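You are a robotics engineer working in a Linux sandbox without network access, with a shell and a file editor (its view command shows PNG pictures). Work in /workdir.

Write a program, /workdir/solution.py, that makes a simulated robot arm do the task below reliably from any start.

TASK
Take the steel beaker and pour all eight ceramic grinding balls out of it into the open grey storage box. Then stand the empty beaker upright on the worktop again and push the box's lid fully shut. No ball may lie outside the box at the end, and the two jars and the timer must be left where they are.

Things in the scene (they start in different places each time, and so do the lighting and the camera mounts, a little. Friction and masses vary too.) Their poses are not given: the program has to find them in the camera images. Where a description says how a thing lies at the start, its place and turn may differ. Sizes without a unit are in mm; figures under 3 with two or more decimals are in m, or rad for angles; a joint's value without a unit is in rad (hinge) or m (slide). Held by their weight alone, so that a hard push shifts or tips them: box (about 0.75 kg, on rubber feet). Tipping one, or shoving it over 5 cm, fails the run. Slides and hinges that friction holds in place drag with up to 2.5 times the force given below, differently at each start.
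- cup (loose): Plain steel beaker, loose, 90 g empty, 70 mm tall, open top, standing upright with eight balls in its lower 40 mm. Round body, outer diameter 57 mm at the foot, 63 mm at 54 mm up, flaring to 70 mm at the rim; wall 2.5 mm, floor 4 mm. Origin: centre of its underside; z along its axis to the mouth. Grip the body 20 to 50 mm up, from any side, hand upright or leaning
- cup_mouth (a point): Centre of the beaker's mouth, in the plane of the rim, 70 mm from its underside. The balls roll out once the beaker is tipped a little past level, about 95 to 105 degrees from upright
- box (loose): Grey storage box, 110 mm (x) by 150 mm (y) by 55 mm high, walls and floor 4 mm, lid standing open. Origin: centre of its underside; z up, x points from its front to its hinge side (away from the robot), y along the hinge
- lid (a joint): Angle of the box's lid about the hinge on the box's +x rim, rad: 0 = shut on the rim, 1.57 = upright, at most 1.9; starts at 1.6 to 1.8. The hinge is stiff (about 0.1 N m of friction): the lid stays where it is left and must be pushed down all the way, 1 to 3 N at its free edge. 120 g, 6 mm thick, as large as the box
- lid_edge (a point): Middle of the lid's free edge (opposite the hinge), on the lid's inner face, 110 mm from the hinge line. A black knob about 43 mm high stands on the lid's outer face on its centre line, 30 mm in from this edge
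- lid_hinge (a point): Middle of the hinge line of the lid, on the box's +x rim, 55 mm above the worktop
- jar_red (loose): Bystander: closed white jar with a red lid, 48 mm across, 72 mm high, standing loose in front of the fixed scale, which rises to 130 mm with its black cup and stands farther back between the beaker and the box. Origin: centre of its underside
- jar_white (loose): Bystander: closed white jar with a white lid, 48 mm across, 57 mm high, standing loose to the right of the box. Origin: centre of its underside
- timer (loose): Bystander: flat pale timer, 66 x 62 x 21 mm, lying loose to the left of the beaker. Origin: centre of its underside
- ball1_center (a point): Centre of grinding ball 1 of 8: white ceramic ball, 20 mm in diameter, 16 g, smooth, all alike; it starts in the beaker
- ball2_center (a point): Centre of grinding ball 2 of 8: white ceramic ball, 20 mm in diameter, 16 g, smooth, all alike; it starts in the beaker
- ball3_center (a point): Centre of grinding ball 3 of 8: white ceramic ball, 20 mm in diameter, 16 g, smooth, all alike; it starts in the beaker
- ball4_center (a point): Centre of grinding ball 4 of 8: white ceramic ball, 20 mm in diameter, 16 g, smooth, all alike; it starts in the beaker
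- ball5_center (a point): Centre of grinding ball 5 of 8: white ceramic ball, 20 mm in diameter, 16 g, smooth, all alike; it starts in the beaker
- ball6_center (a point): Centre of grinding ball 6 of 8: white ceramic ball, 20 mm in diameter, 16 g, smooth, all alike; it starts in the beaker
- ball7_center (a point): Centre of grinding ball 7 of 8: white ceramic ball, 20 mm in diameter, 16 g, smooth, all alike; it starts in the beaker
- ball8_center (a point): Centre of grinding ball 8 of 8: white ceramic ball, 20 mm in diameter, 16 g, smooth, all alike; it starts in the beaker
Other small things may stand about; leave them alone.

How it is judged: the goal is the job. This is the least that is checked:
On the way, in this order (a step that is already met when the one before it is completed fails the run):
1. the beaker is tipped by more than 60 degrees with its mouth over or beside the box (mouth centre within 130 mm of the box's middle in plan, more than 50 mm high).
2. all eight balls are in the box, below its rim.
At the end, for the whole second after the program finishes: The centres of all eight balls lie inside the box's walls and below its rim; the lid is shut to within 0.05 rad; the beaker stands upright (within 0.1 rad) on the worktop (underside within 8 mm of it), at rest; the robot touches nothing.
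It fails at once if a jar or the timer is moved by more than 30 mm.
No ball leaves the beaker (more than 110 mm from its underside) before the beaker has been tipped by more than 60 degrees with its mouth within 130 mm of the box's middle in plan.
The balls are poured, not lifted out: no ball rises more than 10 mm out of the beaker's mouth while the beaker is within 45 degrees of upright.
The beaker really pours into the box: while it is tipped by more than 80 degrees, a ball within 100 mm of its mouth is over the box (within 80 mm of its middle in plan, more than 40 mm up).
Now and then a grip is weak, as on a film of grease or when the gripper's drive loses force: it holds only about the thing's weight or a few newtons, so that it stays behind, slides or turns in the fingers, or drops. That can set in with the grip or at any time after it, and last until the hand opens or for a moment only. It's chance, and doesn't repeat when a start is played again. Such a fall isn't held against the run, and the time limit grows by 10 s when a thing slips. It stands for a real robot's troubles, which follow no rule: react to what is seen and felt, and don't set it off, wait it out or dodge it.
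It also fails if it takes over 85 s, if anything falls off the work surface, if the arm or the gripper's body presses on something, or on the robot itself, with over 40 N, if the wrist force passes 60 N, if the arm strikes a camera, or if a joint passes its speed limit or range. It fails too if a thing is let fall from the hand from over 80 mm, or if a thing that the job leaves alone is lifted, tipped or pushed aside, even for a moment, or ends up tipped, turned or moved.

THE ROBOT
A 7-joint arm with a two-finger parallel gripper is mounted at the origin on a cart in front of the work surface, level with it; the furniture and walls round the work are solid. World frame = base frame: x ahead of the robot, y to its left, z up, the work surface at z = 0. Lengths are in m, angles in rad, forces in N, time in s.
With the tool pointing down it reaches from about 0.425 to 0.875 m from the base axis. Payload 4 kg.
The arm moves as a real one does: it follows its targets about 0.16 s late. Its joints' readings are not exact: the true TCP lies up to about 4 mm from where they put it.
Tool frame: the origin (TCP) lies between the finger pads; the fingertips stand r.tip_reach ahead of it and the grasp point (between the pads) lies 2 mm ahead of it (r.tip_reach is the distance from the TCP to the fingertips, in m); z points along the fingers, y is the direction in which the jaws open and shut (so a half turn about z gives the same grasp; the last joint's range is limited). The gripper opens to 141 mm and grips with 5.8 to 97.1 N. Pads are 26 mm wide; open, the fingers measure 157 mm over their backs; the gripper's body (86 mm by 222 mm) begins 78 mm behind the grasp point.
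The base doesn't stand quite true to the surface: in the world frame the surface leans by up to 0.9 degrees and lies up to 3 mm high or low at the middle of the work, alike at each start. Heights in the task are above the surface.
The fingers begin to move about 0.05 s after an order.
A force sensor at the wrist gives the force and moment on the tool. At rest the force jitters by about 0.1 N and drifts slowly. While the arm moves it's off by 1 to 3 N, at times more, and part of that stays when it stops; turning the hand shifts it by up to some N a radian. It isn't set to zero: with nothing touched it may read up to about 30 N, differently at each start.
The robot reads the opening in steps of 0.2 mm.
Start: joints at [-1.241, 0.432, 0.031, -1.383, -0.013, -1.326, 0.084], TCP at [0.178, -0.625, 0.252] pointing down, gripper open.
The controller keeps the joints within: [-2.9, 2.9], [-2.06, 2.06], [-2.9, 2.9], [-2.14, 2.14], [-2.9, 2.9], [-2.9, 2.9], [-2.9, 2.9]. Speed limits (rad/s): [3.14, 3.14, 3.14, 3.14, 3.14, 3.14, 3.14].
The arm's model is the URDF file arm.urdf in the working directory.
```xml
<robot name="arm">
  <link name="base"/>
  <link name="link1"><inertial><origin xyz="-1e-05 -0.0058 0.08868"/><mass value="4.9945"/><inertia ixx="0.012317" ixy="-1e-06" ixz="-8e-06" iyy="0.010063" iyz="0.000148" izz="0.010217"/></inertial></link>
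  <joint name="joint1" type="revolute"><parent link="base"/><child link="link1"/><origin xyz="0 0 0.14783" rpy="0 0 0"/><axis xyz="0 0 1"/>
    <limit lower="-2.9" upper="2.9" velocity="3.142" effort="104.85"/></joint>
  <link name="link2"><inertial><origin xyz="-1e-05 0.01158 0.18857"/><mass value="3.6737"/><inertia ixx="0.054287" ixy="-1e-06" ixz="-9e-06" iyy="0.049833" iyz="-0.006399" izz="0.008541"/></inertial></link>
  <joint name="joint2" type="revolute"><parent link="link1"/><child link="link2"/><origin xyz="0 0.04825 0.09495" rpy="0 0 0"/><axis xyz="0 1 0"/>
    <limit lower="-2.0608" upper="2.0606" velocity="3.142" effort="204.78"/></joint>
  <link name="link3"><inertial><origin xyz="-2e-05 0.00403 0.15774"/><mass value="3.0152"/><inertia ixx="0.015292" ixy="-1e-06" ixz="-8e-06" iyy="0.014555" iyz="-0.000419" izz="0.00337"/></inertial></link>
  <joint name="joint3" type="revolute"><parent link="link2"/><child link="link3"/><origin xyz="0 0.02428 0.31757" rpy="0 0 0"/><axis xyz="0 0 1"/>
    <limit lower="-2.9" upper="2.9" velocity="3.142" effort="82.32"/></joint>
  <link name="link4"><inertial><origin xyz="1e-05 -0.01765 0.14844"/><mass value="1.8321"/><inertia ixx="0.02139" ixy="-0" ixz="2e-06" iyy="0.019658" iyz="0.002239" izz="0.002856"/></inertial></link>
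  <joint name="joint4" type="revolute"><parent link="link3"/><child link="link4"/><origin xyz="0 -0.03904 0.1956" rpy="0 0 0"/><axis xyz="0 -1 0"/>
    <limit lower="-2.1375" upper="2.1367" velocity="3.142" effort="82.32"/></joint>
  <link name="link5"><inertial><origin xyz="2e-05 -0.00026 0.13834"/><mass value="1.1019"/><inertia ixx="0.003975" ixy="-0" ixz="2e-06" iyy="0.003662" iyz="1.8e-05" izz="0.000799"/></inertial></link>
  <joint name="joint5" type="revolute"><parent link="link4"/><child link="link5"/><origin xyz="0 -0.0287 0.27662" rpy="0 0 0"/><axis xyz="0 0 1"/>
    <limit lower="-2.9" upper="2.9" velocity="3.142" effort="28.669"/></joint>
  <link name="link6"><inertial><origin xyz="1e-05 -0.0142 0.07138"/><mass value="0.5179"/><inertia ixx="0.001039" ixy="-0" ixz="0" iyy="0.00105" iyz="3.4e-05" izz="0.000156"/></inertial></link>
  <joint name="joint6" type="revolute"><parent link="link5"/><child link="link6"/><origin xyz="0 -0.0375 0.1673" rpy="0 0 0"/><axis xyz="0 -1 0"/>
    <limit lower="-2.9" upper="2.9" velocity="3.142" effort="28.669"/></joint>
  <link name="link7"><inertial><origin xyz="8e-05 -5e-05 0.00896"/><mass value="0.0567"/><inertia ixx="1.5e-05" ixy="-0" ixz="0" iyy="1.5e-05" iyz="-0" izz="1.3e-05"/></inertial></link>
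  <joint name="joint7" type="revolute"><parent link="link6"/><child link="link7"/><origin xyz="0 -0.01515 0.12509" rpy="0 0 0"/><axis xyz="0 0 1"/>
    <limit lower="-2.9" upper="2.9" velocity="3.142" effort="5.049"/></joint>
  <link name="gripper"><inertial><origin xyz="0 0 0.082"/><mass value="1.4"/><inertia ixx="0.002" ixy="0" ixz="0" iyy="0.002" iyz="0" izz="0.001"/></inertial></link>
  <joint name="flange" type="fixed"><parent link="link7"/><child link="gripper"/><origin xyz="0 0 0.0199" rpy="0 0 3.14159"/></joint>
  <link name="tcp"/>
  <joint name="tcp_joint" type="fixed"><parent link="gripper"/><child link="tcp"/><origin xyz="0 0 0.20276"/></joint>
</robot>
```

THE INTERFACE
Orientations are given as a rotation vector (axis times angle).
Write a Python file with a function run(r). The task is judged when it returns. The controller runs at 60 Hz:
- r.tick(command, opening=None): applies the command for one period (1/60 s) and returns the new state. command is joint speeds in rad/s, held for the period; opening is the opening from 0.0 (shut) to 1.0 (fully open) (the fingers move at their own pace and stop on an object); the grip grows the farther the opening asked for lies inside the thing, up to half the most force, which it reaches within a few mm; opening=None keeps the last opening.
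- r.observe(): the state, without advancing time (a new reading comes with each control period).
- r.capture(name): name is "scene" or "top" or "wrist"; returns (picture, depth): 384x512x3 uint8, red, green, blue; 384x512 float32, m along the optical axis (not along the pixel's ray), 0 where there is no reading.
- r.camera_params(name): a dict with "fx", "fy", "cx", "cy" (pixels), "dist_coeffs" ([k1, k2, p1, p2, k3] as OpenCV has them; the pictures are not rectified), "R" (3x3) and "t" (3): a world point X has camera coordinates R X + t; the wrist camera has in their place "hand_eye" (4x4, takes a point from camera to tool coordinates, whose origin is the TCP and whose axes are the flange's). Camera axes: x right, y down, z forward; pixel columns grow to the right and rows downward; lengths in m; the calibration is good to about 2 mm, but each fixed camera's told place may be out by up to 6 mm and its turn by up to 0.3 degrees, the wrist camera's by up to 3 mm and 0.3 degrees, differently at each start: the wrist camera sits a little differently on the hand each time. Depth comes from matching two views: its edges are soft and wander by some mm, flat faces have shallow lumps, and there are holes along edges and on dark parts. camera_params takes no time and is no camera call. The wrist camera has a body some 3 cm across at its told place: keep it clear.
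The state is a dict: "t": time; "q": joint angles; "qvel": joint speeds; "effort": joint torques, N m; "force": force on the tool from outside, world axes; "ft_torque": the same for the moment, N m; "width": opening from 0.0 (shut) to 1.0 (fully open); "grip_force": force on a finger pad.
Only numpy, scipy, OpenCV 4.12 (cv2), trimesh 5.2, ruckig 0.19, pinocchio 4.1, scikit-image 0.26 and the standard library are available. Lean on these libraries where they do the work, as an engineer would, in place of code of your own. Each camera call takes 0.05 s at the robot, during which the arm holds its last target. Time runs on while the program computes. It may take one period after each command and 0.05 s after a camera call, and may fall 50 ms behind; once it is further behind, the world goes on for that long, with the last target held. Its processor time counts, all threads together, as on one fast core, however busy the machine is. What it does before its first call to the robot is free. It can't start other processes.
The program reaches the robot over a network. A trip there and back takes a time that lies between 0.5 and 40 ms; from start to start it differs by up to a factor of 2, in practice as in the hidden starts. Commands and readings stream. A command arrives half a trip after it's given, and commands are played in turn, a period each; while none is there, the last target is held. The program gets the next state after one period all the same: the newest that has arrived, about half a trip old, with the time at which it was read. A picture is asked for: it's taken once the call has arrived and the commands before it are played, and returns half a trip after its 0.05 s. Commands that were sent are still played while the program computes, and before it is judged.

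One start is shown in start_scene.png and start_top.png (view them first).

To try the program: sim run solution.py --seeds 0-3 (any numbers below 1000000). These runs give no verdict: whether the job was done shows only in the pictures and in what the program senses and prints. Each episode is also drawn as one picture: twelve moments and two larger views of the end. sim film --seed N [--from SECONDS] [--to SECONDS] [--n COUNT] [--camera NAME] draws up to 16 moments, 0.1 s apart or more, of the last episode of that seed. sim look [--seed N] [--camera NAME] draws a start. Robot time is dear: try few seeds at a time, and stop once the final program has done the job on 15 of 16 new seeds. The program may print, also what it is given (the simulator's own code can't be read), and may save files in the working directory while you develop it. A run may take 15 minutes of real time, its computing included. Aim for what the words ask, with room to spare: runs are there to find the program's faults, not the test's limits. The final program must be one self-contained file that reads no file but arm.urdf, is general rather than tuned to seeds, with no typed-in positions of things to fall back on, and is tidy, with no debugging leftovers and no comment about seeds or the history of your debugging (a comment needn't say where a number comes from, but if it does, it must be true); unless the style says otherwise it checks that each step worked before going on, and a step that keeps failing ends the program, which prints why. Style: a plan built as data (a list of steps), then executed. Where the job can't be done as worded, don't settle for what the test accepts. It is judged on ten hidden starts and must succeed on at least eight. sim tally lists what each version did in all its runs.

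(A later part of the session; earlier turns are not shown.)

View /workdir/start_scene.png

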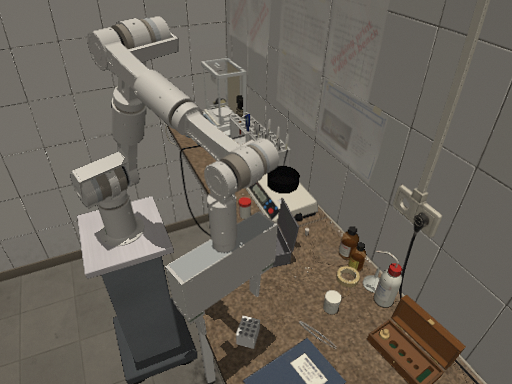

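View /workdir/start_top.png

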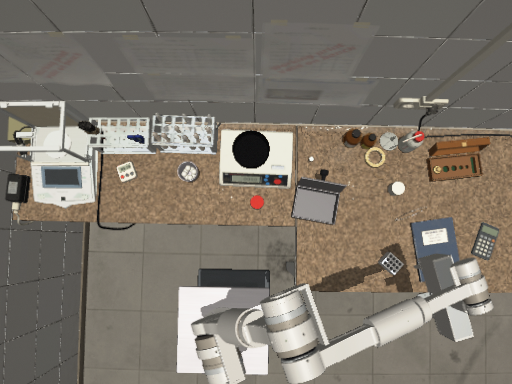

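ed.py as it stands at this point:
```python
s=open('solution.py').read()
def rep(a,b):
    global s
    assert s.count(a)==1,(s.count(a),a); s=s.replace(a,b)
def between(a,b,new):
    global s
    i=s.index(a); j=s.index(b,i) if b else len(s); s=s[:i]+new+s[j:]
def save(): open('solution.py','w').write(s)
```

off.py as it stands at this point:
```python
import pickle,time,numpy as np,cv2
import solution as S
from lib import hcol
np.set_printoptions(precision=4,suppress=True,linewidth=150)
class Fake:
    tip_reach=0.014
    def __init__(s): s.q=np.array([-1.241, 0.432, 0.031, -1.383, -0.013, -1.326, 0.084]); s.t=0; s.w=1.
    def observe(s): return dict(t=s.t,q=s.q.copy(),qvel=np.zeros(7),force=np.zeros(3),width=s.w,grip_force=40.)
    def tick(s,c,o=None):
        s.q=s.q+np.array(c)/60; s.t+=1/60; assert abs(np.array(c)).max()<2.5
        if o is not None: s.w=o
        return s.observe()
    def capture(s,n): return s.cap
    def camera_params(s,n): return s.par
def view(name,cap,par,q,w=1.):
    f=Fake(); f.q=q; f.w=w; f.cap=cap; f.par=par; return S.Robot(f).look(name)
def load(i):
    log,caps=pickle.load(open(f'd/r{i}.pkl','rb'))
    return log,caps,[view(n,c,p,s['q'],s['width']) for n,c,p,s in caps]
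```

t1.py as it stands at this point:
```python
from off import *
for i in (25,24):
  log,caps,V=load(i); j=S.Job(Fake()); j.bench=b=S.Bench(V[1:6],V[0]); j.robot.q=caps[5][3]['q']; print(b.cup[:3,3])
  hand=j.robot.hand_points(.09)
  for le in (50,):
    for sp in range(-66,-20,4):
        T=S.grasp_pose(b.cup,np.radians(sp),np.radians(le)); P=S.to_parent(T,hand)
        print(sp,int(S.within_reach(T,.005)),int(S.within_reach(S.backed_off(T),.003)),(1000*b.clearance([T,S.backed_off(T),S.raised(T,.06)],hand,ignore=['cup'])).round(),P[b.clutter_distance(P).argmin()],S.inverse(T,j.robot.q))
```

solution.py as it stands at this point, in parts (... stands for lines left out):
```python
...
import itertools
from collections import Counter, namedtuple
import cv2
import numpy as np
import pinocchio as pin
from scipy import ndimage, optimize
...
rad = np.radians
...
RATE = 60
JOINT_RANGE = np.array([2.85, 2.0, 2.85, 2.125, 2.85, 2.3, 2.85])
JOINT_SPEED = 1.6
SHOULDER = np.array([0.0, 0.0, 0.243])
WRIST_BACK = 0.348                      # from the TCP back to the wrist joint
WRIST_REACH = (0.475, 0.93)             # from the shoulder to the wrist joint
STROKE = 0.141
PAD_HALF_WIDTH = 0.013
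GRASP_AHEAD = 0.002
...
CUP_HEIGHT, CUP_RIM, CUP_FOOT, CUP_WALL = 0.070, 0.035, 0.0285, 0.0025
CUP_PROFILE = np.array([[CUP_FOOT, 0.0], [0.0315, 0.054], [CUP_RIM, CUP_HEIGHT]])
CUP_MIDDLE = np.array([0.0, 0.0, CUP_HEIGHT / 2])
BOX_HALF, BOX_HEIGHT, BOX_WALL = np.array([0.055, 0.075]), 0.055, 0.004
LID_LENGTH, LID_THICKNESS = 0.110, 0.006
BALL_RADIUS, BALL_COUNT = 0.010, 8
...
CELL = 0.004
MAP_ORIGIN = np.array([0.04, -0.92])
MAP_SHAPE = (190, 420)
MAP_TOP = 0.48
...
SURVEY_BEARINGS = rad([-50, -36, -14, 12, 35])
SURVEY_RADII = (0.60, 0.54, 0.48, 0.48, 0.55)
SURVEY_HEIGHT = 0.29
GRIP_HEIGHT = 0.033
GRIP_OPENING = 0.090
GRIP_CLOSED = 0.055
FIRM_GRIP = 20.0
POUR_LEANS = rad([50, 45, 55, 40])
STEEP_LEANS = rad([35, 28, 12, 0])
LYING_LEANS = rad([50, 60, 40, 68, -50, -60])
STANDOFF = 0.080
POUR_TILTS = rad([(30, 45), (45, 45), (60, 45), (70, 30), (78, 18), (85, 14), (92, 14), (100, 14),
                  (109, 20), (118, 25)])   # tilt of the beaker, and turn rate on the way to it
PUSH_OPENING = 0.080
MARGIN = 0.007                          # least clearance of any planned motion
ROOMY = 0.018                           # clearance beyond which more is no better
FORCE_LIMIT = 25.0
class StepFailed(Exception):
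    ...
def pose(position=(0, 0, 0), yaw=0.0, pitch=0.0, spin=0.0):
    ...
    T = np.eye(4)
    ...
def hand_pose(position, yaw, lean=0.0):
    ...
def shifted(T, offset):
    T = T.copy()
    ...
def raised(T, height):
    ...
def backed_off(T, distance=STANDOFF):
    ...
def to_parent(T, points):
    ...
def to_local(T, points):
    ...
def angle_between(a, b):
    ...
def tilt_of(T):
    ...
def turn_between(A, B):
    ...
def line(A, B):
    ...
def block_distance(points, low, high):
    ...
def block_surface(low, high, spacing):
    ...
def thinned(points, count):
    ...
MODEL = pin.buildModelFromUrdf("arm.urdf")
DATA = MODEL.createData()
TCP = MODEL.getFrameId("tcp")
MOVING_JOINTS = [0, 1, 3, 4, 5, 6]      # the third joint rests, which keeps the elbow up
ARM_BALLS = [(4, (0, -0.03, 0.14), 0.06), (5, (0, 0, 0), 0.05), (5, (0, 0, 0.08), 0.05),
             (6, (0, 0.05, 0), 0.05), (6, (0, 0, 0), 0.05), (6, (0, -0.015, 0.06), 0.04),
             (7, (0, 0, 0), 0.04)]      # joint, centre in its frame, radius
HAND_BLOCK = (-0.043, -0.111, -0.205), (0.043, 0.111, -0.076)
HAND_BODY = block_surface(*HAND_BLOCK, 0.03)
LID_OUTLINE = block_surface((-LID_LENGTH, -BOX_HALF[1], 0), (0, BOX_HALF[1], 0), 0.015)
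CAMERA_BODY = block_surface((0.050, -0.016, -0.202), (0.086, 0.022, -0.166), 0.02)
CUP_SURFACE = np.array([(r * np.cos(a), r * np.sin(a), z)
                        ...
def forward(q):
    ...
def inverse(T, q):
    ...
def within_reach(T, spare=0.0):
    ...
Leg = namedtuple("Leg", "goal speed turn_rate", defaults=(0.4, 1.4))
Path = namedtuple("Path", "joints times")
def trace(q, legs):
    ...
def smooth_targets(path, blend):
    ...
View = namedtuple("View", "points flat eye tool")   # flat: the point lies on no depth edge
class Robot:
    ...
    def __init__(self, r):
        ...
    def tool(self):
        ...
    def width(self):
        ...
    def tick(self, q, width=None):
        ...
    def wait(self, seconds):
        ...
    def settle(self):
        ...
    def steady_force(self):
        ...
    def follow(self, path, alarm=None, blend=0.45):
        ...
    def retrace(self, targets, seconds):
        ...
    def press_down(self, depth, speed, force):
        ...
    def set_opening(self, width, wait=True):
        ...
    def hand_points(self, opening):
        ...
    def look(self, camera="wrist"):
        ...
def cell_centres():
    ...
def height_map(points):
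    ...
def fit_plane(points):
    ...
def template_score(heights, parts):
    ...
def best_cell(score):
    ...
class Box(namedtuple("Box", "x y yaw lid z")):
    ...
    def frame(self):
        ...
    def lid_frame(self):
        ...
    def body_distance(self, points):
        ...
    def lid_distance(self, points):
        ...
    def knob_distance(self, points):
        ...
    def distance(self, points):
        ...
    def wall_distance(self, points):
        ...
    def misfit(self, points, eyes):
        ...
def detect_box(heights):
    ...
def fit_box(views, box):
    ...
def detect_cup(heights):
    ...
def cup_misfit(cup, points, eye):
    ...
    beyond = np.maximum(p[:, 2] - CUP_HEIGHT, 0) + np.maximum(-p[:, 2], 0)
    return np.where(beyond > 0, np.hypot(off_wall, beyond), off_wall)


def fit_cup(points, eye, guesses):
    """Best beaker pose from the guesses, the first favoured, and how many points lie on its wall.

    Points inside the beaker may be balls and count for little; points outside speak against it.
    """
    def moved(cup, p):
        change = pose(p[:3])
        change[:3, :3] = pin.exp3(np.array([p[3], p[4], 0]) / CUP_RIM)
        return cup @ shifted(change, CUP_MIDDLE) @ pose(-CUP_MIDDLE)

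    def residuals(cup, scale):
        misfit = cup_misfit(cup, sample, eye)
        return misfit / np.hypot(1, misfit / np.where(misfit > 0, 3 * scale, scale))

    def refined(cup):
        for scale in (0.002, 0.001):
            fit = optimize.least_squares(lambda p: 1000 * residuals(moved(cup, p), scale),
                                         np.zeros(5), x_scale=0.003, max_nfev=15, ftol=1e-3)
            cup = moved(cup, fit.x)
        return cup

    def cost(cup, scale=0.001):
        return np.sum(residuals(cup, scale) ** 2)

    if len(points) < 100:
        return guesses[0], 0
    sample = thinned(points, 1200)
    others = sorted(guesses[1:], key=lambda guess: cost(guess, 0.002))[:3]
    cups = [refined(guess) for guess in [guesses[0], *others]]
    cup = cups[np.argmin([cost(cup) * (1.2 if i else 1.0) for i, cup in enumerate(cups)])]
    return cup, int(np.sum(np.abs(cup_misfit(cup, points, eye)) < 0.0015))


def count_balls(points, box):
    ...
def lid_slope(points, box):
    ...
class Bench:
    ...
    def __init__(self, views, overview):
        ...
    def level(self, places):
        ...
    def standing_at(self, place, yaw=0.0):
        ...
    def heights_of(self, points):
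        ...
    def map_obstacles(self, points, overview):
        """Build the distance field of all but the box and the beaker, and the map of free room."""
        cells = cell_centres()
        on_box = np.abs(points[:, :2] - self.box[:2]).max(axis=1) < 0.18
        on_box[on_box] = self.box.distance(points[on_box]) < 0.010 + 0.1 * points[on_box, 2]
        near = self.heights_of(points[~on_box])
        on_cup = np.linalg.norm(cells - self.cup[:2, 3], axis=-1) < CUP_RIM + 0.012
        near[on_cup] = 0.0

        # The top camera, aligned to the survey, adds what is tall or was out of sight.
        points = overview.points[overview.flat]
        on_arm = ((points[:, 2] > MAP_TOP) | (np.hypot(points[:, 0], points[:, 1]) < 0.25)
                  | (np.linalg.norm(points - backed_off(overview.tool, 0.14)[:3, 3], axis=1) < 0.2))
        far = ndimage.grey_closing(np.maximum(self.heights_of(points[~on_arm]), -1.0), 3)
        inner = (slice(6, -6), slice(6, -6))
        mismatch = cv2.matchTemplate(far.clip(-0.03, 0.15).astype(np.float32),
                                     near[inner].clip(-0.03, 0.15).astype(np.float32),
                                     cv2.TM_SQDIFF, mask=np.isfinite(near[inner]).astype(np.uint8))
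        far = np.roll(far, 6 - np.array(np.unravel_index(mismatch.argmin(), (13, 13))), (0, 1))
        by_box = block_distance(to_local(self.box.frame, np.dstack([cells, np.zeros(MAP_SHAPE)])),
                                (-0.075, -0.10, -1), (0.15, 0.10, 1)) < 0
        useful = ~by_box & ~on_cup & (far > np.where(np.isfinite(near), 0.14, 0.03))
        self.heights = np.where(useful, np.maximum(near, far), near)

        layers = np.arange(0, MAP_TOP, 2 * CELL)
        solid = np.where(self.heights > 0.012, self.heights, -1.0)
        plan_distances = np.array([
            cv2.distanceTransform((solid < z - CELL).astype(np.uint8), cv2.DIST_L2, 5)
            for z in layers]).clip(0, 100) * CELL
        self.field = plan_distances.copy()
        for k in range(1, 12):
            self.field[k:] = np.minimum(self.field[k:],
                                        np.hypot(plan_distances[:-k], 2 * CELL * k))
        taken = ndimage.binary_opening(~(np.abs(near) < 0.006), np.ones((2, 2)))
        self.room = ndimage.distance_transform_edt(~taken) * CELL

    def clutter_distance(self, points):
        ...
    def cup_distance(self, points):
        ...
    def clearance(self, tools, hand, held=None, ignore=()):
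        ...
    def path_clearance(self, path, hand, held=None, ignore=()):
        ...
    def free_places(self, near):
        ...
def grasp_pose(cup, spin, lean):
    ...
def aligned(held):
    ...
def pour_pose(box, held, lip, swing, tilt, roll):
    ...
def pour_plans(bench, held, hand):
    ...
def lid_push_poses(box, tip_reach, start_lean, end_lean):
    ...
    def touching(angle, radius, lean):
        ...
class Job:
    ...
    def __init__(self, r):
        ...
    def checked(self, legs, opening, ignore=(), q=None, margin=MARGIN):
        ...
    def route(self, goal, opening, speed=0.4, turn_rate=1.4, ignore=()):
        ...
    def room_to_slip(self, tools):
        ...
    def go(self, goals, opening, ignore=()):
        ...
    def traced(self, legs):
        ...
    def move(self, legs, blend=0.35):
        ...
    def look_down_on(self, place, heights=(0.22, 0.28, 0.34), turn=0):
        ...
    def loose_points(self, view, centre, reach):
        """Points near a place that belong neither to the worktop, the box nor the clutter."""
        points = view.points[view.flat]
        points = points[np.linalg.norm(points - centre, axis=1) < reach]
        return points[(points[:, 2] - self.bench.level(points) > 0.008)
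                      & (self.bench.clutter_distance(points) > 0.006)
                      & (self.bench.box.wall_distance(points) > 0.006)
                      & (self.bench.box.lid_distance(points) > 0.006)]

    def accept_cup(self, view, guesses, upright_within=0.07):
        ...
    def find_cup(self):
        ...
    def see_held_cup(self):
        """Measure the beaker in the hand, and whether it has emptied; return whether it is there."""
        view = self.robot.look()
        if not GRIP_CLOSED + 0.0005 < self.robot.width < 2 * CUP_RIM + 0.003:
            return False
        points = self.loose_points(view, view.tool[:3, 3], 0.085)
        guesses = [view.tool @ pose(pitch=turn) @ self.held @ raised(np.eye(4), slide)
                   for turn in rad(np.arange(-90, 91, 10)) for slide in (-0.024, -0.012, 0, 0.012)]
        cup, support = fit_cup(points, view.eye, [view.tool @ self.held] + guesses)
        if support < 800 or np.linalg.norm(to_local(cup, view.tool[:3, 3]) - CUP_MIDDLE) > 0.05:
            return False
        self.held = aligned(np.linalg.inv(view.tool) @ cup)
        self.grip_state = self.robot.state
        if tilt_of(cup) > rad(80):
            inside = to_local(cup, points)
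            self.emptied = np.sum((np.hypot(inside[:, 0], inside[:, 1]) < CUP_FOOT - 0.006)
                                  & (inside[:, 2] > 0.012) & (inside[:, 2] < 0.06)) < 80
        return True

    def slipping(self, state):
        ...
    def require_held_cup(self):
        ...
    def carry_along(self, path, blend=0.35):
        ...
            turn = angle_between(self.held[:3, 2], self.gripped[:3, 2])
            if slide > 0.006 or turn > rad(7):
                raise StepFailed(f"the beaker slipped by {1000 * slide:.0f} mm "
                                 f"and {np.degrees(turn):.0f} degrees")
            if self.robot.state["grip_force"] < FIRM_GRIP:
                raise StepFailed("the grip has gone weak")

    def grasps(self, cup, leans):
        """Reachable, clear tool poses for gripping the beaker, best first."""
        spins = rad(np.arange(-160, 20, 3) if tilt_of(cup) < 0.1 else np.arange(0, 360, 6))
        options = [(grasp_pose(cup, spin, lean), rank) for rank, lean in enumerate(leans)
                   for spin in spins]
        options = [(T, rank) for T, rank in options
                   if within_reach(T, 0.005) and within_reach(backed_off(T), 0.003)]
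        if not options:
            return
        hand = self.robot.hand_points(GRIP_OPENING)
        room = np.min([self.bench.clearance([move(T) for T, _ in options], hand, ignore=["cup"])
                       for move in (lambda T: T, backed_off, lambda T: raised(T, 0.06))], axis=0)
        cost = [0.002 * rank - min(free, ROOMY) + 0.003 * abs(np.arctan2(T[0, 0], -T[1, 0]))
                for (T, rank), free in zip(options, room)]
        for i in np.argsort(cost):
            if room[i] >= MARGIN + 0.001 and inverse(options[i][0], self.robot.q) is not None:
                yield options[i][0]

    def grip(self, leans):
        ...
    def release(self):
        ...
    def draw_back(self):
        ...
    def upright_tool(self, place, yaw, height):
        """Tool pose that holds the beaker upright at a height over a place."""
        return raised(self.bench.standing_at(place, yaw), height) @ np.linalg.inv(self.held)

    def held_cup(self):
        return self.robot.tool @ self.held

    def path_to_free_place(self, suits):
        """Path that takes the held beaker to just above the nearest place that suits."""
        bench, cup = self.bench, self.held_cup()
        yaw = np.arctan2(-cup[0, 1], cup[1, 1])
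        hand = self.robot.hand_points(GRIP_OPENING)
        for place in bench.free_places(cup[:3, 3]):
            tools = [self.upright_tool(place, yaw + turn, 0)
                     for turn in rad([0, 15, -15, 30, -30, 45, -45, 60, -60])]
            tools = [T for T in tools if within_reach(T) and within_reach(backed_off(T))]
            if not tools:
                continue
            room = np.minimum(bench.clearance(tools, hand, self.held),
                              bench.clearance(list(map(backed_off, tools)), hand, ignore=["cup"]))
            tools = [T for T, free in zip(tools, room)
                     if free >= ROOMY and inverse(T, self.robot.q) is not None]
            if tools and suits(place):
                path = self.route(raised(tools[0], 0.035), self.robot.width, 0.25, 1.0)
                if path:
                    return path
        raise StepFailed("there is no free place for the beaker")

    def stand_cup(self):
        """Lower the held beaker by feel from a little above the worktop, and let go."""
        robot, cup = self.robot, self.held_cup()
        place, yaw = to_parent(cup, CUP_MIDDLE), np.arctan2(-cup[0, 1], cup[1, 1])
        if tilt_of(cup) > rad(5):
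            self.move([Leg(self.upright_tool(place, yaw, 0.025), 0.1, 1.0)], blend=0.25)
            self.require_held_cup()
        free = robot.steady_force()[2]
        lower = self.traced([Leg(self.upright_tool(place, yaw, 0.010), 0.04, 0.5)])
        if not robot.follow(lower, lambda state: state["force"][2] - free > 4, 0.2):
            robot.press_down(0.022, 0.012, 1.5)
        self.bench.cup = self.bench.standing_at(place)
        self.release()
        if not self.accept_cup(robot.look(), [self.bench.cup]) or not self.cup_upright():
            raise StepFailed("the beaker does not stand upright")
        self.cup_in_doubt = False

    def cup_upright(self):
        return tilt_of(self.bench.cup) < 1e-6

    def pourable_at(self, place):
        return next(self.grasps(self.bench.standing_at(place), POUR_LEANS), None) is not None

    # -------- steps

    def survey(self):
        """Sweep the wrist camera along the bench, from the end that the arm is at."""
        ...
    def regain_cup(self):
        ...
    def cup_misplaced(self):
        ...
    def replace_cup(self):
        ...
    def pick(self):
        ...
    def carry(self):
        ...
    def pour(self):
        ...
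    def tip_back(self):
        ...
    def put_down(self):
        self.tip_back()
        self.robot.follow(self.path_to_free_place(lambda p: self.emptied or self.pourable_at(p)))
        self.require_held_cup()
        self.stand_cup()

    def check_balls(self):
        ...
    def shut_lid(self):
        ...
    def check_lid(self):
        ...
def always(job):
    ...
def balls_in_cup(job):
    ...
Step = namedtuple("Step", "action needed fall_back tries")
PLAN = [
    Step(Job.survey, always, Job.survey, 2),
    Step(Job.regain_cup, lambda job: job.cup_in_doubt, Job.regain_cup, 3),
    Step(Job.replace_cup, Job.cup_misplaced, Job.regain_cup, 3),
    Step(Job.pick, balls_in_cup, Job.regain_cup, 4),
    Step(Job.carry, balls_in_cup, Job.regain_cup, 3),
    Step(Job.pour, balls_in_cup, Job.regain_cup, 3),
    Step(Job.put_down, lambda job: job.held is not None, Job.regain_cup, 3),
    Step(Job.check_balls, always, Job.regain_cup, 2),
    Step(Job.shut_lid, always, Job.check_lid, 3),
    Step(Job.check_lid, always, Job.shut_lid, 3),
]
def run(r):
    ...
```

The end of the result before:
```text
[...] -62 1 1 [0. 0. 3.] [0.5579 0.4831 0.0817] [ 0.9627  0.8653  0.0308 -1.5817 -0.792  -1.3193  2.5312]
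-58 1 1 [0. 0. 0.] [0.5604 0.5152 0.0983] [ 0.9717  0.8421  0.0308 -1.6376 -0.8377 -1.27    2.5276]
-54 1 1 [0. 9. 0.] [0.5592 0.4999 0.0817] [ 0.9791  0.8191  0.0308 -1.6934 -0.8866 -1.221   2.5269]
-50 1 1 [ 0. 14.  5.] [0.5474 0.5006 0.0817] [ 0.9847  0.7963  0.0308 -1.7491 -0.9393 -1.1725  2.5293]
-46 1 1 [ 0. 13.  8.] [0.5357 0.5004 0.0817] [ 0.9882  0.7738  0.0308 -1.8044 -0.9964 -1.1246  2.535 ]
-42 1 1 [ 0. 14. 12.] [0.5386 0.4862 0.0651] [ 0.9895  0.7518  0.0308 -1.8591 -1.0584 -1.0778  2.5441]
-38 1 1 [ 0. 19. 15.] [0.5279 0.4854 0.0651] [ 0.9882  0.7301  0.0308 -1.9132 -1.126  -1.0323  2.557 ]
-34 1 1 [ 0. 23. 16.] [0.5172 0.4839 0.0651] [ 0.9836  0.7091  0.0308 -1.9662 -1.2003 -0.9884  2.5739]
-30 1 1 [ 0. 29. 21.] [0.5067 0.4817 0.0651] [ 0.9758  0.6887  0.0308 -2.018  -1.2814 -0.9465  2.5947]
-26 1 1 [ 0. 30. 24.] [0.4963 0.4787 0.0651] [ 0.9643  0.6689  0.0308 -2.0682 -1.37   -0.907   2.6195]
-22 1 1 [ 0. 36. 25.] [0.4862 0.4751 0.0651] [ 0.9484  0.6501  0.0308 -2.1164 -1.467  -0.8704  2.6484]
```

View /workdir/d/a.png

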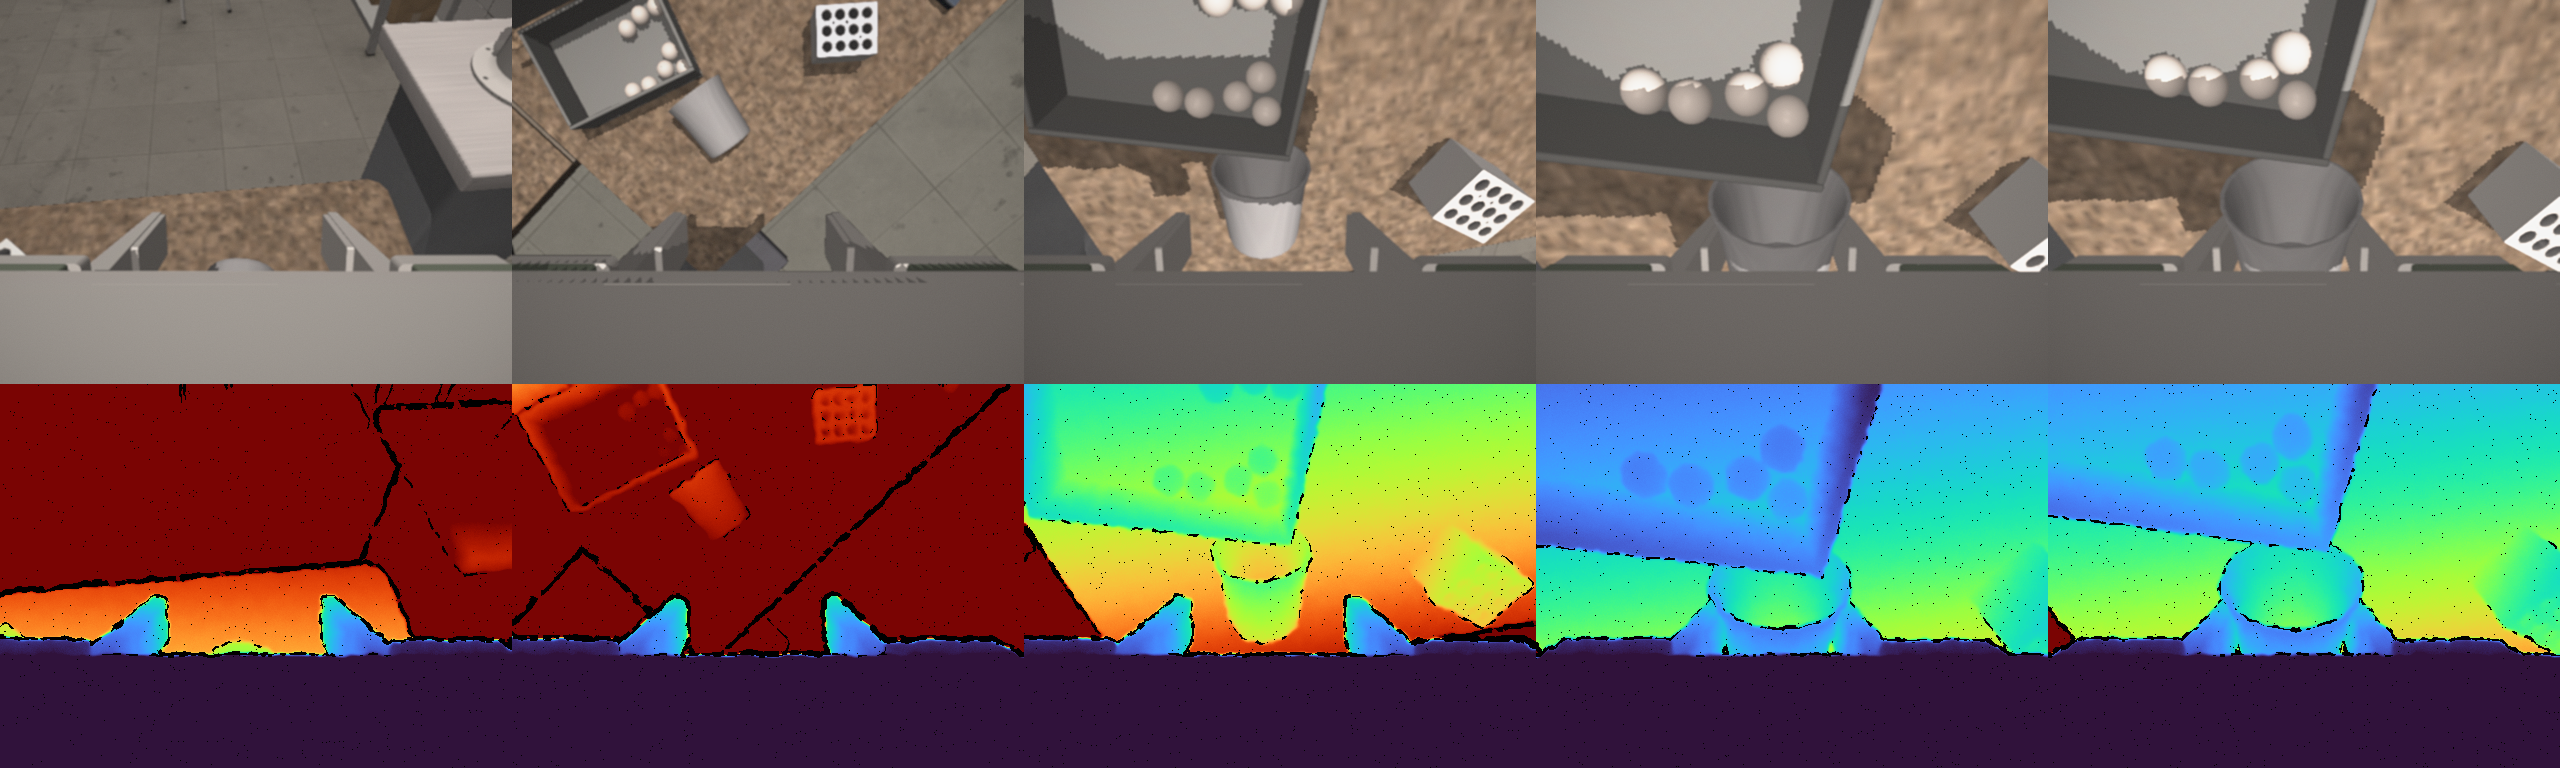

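```bash
cd /workdir; export OPENBLAS_NUM_THREADS=1; python - <<'E'
from ed import *
rep('''        return points[(points[:, 2] - self.bench.level(points) > 0.008)
''','''        floor = np.where(self.bench.box.body_distance(points) < 0, 0.034, 0.008)
        return points[(points[:, 2] - self.bench.level(points) > floor)
''')
rep('''belong neither to the worktop, the box nor the clutter."""''','''are not of the worktop, the box, balls in it, or clutter."""''')
rep("view.tool[:3, 3], 0.085)","view.tool[:3, 3], 0.075)")
rep('''    return cup, int(np.sum(np.abs(cup_misfit(cup, points, eye)) < 0.0015))
''','''    on_wall = np.abs(cup_misfit(cup, points, eye)) < 0.0015
    return cup, on_wall.sum() if on_wall.mean() > 0.28 else 0
''')
rep('''    Points inside the beaker may be balls and count for little; points outside speak against it.
''','''    Points inside the beaker may be balls and count for little; points outside speak against it.
    A fit that explains too small a share of the points is given a count of zero.
''')
rep('''        on_cup = np.linalg.norm(cells - self.cup[:2, 3], axis=-1) < CUP_RIM + 0.012
        near[on_cup] = 0.0
''','''        from_cup = np.linalg.norm(cells - self.cup[:2, 3], axis=-1) - CUP_RIM
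        near[from_cup < 0.012] = 0.0
''')
rep("useful = ~by_box & ~on_cup & (","useful = ~by_box & (from_cup > 0.035) & (")
between("    def path_to_free_place(","    def stand_cup",'''    def placings(self):
        """Clear tool poses that stand the held beaker down, the nearest place first.

        A beaker that is not yet empty must stand with room for a leaning grip.
        """
        bench, cup = self.bench, self.held_cup()
        yaw = np.arctan2(-cup[0, 1], cup[1, 1])
        hand = self.robot.hand_points(GRIP_OPENING)
        turns = sorted(range(-60, 61, 15) if tilt_of(cup) < rad(60) else range(-120, 121, 20), key=abs)
        for place in bench.free_places(cup[:3, 3]):
            tools = [self.upright_tool(place, yaw + turn, 0) for turn in rad(turns)]
            tools = [T for T in tools if within_reach(T, 0.01) and within_reach(backed_off(T))]
            if not tools:
                continue
            room = np.minimum(bench.clearance(tools, hand, self.held),
                              bench.clearance(list(map(backed_off, tools)), hand, ignore=["cup"]))
            tool = next((T for T, free in zip(tools, room)
                         if free >= ROOMY and inverse(T, self.robot.q) is not None), None)
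            if tool is not None and (self.emptied or self.pourable_at(place, 0.013)):
                yield tool

''')
rep('''        self.robot.follow(self.path_to_free_place(lambda p: self.emptied or self.pourable_at(p)))
        self.require_held_cup()
''','''        routes = (self.route(raised(tool, 0.035), self.robot.width, 0.25, 1.0)
                  for tool in itertools.islice(self.placings(), 0, 60, 3))
        path = next(filter(None, routes), None)
        if path is None:
            raise StepFailed("there is no free place for the beaker")
        self.robot.follow(path)
        self.require_held_cup()
''')
rep('''    def pourable_at(self, place):
        return next(self.grasps(self.bench.standing_at(place), POUR_LEANS), None) is not None''','''    def pourable_at(self, place, margin=MARGIN):
        return next(self.grasps(self.bench.standing_at(place), POUR_LEANS, margin), None) is not None''')
rep("def grasps(self, cup, leans):","def grasps(self, cup, leans, margin=MARGIN):")
rep("if room[i] >= MARGIN + 0.001 and","if room[i] >= margin + 0.001 and")
save()
E
cat > t1.py <<'E'
from off import *
log,caps,V=load(25); j=S.Job(Fake()); j.bench=b=S.Bench(V[1:6],V[0]); print(j.pourable_at(b.cup[:3,3]))
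b.cup=b.standing_at(np.array([.22,-.4])); j.look_down_on=lambda *a:V[26]; j.find_cup(); print(j.accept_cup(V[27],[b.cup]),b.cup[:3,2:].T)
j.held=S.aligned(np.linalg.inv(V[28].tool)@b.cup)
for k in (28,29):
    j.robot.look=lambda:V[k]; j.robot.state=caps[k][3]; print(j.see_held_cup(),S.to_parent(j.held,np.array([0,0,.036]))*1000,np.degrees(np.arctan2(j.held[0,2],-j.held[2,2])).round(1),j.emptied)
j.robot.r.q=caps[29][3]['q'].copy(); j.robot.q=j.robot.r.q.copy(); j.robot.r.w=.43; j.require_held_cup=lambda:0; j.stand_cup=lambda:print('at',j.held_cup()[:3,3],j.robot.state['t']); t=time.time(); j.put_down(); print(time.time()-t)
log,caps,V=load(24); j=S.Job(Fake()); j.bench=b=S.Bench(V[1:6],V[0]); k=[i for i,c in enumerate(caps) if 47<c[3]['t']<48][0]; print(j.accept_cup(V[k],[b.standing_at(np.array([.23,-.33]))]))
E
python t1.py;  mk(){ cat solution.py harness.py inject.py > f$1.py; echo "FAULT=($2)" >> f$1.py; }
mk C "lambda j: j.emptied and not j.pour_cups and j.robot.tool[2,3]<0.105 and tilt_of(j.held_cup())<rad(27),20,0.5"
mk B "lambda j: j.pour_cups and tilt_of(j.held_cup())>rad(75),1.1,99"
sim run fC.py --seeds 21; sim run fB.py --seeds 24
```

```text
True
True [[ 0.9831 -0.1544  0.0982]
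 [ 0.246  -0.4103  0.0315]]
True [ 22.0334   2.762  -11.8031] 53.2 False
True [20.3077  1.8868 -9.5311] 55.3 False
seed 21: ran (36.05 s, 1.61 s of it while the program computed)
  peaks (forces smoothed over 0.04 s; joint_speed as a share of its limit): {'wrist_N': 5.2, 'joint_speed': 0.56}
  printed:
           fit_box [0.3992, -0.3871, -0.3533, 1.7303, 0.002]
      7.9 s  survey: done
           rest [0.531 0.257 0.004] 0.2 5376 6728
           held True 12.4 [ 6.1  2.  -1.9] 50.6 60.3 48.1 False
           held True 13.4 [ 6.2  1.7 -1.8] 50.5 60.3 48.2 False
     13.4 s  pick: done
           held True 17.5 [ 6.1  2.  -1.8] 50.7 60.3 48.2 False
     17.5 s  carry: done
           held True 19.6 [ 6.5  1.7 -1.9] 50.6 60.3 48.2 False
           held True 24.4 [ 7.1  1.8 -1.9] 48.5 59.8 48.4 True
     24.4 s  pour: done
           held True 27.3 [ 7.3  1.8 -2. ] 48.6 59.8 48.4 True
       FAULT at 29.53
           held False 30.3 [ 7.3  1.8 -2. ] 48.6 59.2 0.5 True
     30.3 s  put_down: the beaker has left the hand
           held False 30.4 [ 7.3  1.8 -2. ] 48.6 55.3 0.6 True
           rest [0.44  0.062 0.001] 0.0 0 0
           rest [0.446 0.14  0.029] 82.9 1986 2359
     34.6 s  regain_cup: done
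     34.6 s  replace_cup: no clear path was found
     34.6 s  replace_cup: no clear path was found
     34.6 s  replace_cup: no clear path was found
    Giving up: replace_cup failed 3 times, last because no clear path was found.
    log 26
seed 21 drawn, picture: /workdir/pics/film_33_21.png
1 run
seed 24: ran (66.43 s, 2.54 s of it while the program computed)
  peaks (forces smoothed over 0.04 s; joint_speed as a share of its limit): {'wrist_N': 10.57, 'joint_speed': 0.52}
  printed:
           fit_box [0.5421, -0.3511, -0.1199, 1.7287, 0.0002]
      7.7 s  survey: done
           rest [0.426 0.129 0.006] 0.2 5557 6871
           held True 11.9 [ 5.3 -0.9 -3.4] 50.6 60.7 48.2 False
           held True 12.9 [ 5.  -0.9 -3.1] 50.3 60.7 48.3 False
     12.9 s  pick: done
           held True 16.3 [ 5.5 -0.9 -3.4] 50.5 60.7 48.3 False
     16.3 s  carry: done
           held True 18.4 [ 5.3 -0.9 -2.9] 50.0 60.7 48.3 False
       FAULT at 19.47
           held True 20.7 [ 6.7 -0.8 -2.6] 43.7 61.8 3.5 False
     20.7 s  pour: the grip has gone weak
           held True 20.8 [ 6.1 -0.6 -2.1] 43.4 61.8 3.5 False
           held True 22.8 [ 5.7 -0.9 -1.7] 43.5 61.8 3.4 False
           held True 25.2 [ 6.  -1.  -2.5] 44.4 61.8 3.3 False
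           rest [ 0.36  -0.361  0.007] 0.5 4804 6439
     29.2 s  regain_cup: done
           rest [ 0.361 -0.36   0.006] 1.1 3800 5905
           held True 32.4 [ 5.6 -1.1 -2.2] 40.2 61.3 45.8 False
           held True 33.4 [ 5.9 -0.9 -2.4] 39.7 61.3 46.4 False
     33.4 s  pick: done
           held True 36.7 [ 5.4 -1.  -2. ] 39.9 61.3 46.5 False
     36.7 s  carry: done
           held True 38.8 [ 5.8 -0.9 -2.1] 39.6 61.3 46.5 False
           held True 43.3 [ 7.2 -0.8 -3.3] 43.5 60.9 48.1 True
     43.3 s  pour: done
           held True 46.3 [ 6.2 -1.  -2.5] 43.4 60.9 48.2 True
           held True 48.8 [ 6.3 -1.  -2.6] 43.3 60.9 48.1 True
           rest [ 0.361 -0.339  0.007] 0.6 5597 6067
     52.8 s  put_down: done
           fit_box [0.5447, -0.3483, -0.1248, 1.7183, 0.0002]
           count_balls 8
     55.9 s  check_balls: done
     63.6 s  shut_lid: done
     65.0 s  check_lid: done
    log 27
seed 24 drawn, picture: /workdir/pics/film_34_24.png
1 run
Traceback (most recent call last):
  File "/workdir/t1.py", line 7, in <module>
    j.robot.r.q=caps[29][3]['q'].copy(); j.robot.q=j.robot.r.q.copy(); j.robot.r.w=.43; j.require_held_cup=lambda:0; j.stand_cup=lambda:print('at',j.held_cup()[:3,3],j.robot.state['t']); t=time.time(); j.put_down(); print(time.time()-t)
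                                                                                                                                                                                                          ~~~~~~~~~~^^
  File "/workdir/solution.py", line 1089, in put_down
    raise StepFailed("there is no free place for the beaker")
solution.StepFailed: there is no free place for the beaker
```

```bash
cd /workdir; export OPENBLAS_NUM_THREADS=1; wc -l solution.py; cat > t1.py <<'E'
from off import *
import collections
log,caps,V=load(26); B=S.Bench(V[1:6],V[0]); rng=np.random.default_rng(0); res=collections.Counter()
J=S.Job
def held(self): self.grip_state=self.robot.state; return True
J.see_held_cup=held; J.slipping=lambda s,x:False; J.accept_cup=lambda *a,**k:True; S.Robot.look=lambda s,c=0:V[0]
P=B.free_places(np.zeros(2)); P=P[(P[:,0]<.55)&(P[:,1]>-.5)]
for n in range(40):
    p=P[rng.integers(len(P))]; yaw=rng.uniform(-np.pi,np.pi); j=J(Fake()); j.bench=B; j.emptied=True
    j.robot.r.q=caps[-1][3]['q'].copy(); j.robot.q=j.robot.r.q.copy()
    B.cup=S.pose((*p,.032),yaw,np.radians(85))@S.pose(-S.CUP_MIDDLE); t=time.time()
    ng=len(list(j.grasps(B.cup,S.LYING_LEANS)))
    try: j.replace_cup(); o='ok'
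    except S.StepFailed as e: o=str(e)
    res[o]+=1; print(p.round(2),round(np.degrees(yaw-np.arctan2(p[1],p[0])+np.pi))%360-180,ng,o,round(time.time()-t,1),round(j.robot.state['t'],1))
print(res)
E
python t1.py
```

```text
1181 solution.py
[0.5  0.24] -109 1 ok 0.1 10.6
[ 0.24 -0.46] -103 25 ok 0.3 14.1
[ 0.26 -0.32] 164 0 no clear path was found 0.1 0
[ 0.22 -0.32] -156 0 no clear path was found 0.1 0
[0.44 0.24] 54 34 ok 0.2 11.0
[0.5  0.12] 2 4 ok 0.1 11.3
[0.46 0.22] 88 33 ok 0.1 12.1
[0.54 0.2 ] 161 0 no clear path was found 0.1 0
[ 0.2  -0.44] -102 24 ok 0.2 9.4
[0.52 0.2 ] 62 1 ok 0.2 12.3
[0.5  0.24] 105 24 ok 0.2 12.8
[ 0.26 -0.36] 69 16 ok 0.3 11.4
[ 0.24 -0.34] 27 24 ok 0.3 11.8
[0.46 0.08] -180 0 no clear path was found 0.0 0
[ 0.2  -0.32] 119 0 no clear path was found 0.1 0
[ 0.2  -0.38] 115 0 no clear path was found 0.2 0
[ 0.26 -0.38] 14 18 ok 0.3 11.8
[0.46 0.24] 151 0 no clear path was found 0.1 0
[0.5  0.22] 43 3 ok 0.2 14.1
[0.54 0.36] 20 0 no clear path was found 0.1 0
[0.54 0.12] -53 0 no clear path was found 0.1 0
[0.48 0.22] -156 5 ok 0.2 11.5
[ 0.22 -0.46] 74 30 ok 0.2 11.5
[0.5  0.18] -88 0 no clear path was found 0.1 0
[0.46 0.16] 121 2 ok 0.2 11.2
[0.48 0.14] 140 1 ok 0.1 11.2
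[ 0.2  -0.46] 92 24 ok 0.2 11.5
[0.44 0.18] -86 20 ok 0.1 10.5
[0.5  0.18] -78 1 ok 0.1 8.5
[0.48 0.18] -60 7 ok 0.1 10.6
[0.46 0.1 ] -110 1 ok 0.1 8.5
[0.5  0.26] 17 3 ok 0.1 9.6
[ 0.22 -0.34] 177 0 no clear path was found 0.1 0
[ 0.24 -0.34] 158 0 no clear path was found 0.1 0
[0.44 0.16] 116 2 ok 0.1 10.8
[0.44 0.12] -174 0 no clear path was found 0.0 0
[0.5  0.16] -144 1 ok 0.1 11.6
[ 0.22 -0.42] 44 20 ok 0.3 11.7
[0.5  0.26] -124 3 ok 0.1 11.1
[ 0.26 -0.48] -100 17 ok 0.3 13.7
Counter({'ok': 27, 'no clear path was found': 13})
```

```bash
cd /workdir; export OPENBLAS_NUM_THREADS=1; cat > t1.py <<'E'
from off import *
log,caps,V=load(25); j=S.Job(Fake()); j.bench=b=S.Bench(V[1:6],V[0])
b.cup=b.standing_at(np.array([.22,-.4])); j.look_down_on=lambda *a:V[26]; j.find_cup(); j.accept_cup(V[27],[b.cup])
held=S.aligned(np.linalg.inv(V[28].tool)@b.cup)
I=np.zeros((1300,1680,3),np.uint8)
for n,k in enumerate((28,29)):
    v=V[k]; cup=v.tool@held
    P=j.loose_points(v,v.tool[:3,3],.075); m=S.cup_misfit(cup,P,v.eye); print(len(P),(m>.004).sum(),np.percentile(b.box.wall_distance(P[m>.004]),[5,50,95]),np.percentile(S.to_local(b.box.frame,P[m>.004]),[5,50,95],axis=0))
    p=S.to_local(cup,P); r=np.hypot(p[:,0],p[:,1]); y=(800-p[:,2]*7000).astype(int); x=(n*750+r*7000).astype(int); ok=(y>0)&(y<900)&(x<1680); I[y[ok],x[ok]]=255
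    for w in (0,.0025): cv2.polylines(I,[np.c_[n*750+(S.CUP_PROFILE[:,0]-w)*7000,800-S.CUP_PROFILE[:,1]*7000].astype(np.int32)],False,(0,0,255))
cv2.imwrite('d/a.png',I[:900])
E
python t1.py
```

View /workdir/d/a.png

```text
6536 2329 [0.006  0.0064 0.007 ] [[-0.047  -0.065   0.0362]
 [-0.0466 -0.0404  0.0484]
 [-0.046  -0.0192  0.0564]]
10691 1964 [0.0061 0.0065 0.0072] [[-0.047  -0.0646  0.0363]
 [-0.0466 -0.0418  0.0473]
 [-0.0458 -0.0185  0.0562]]
```

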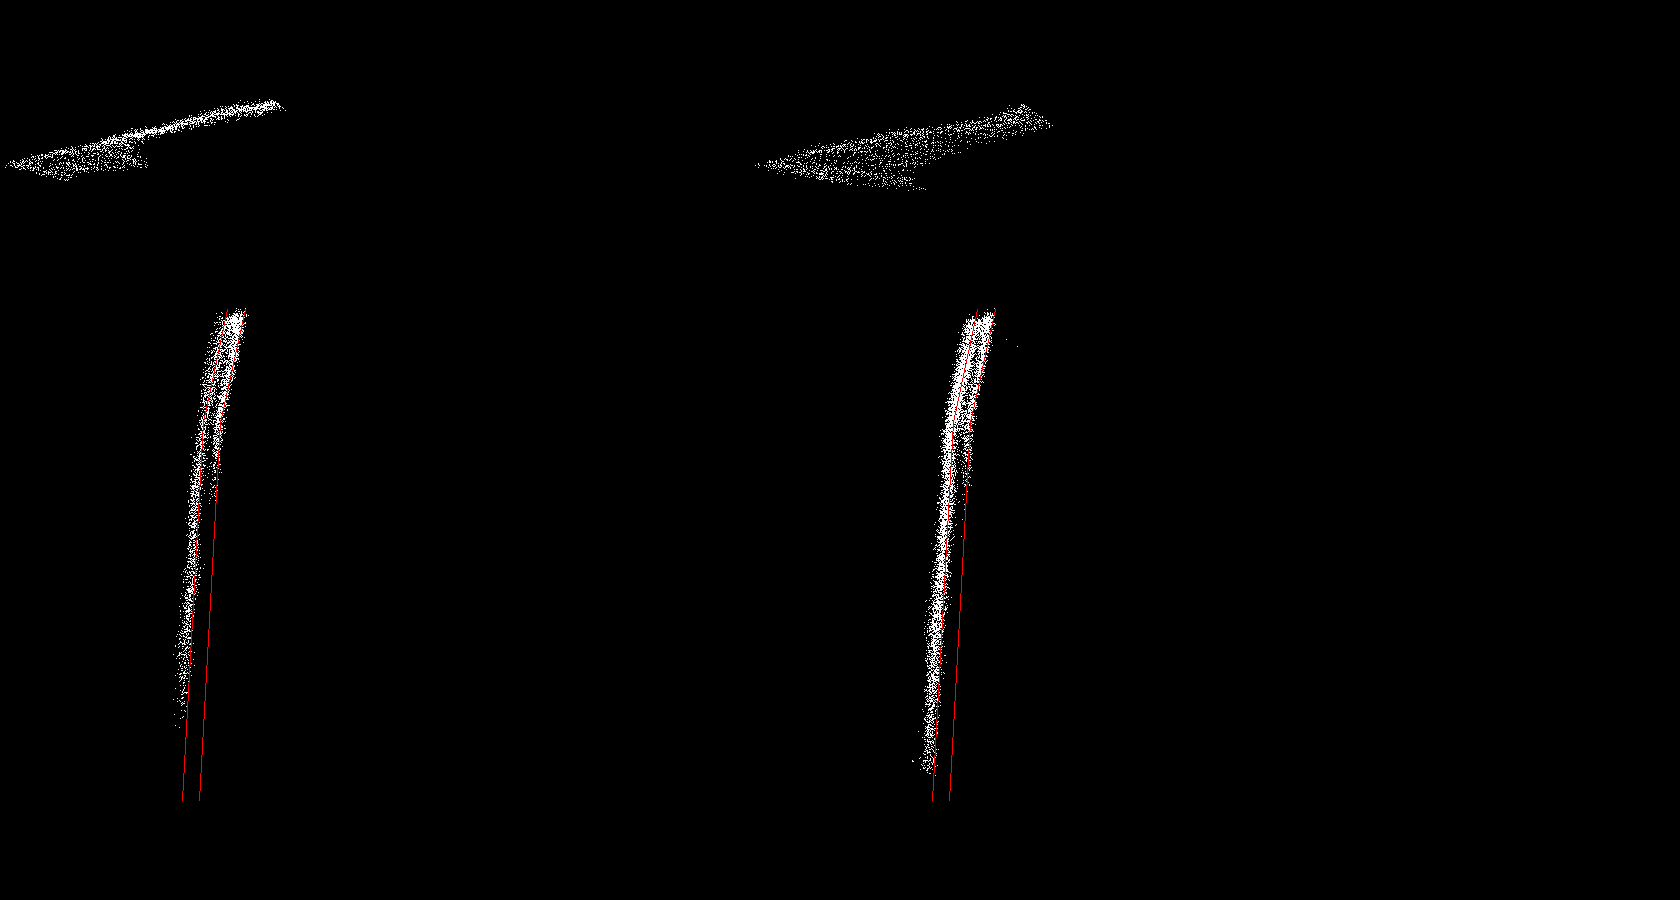

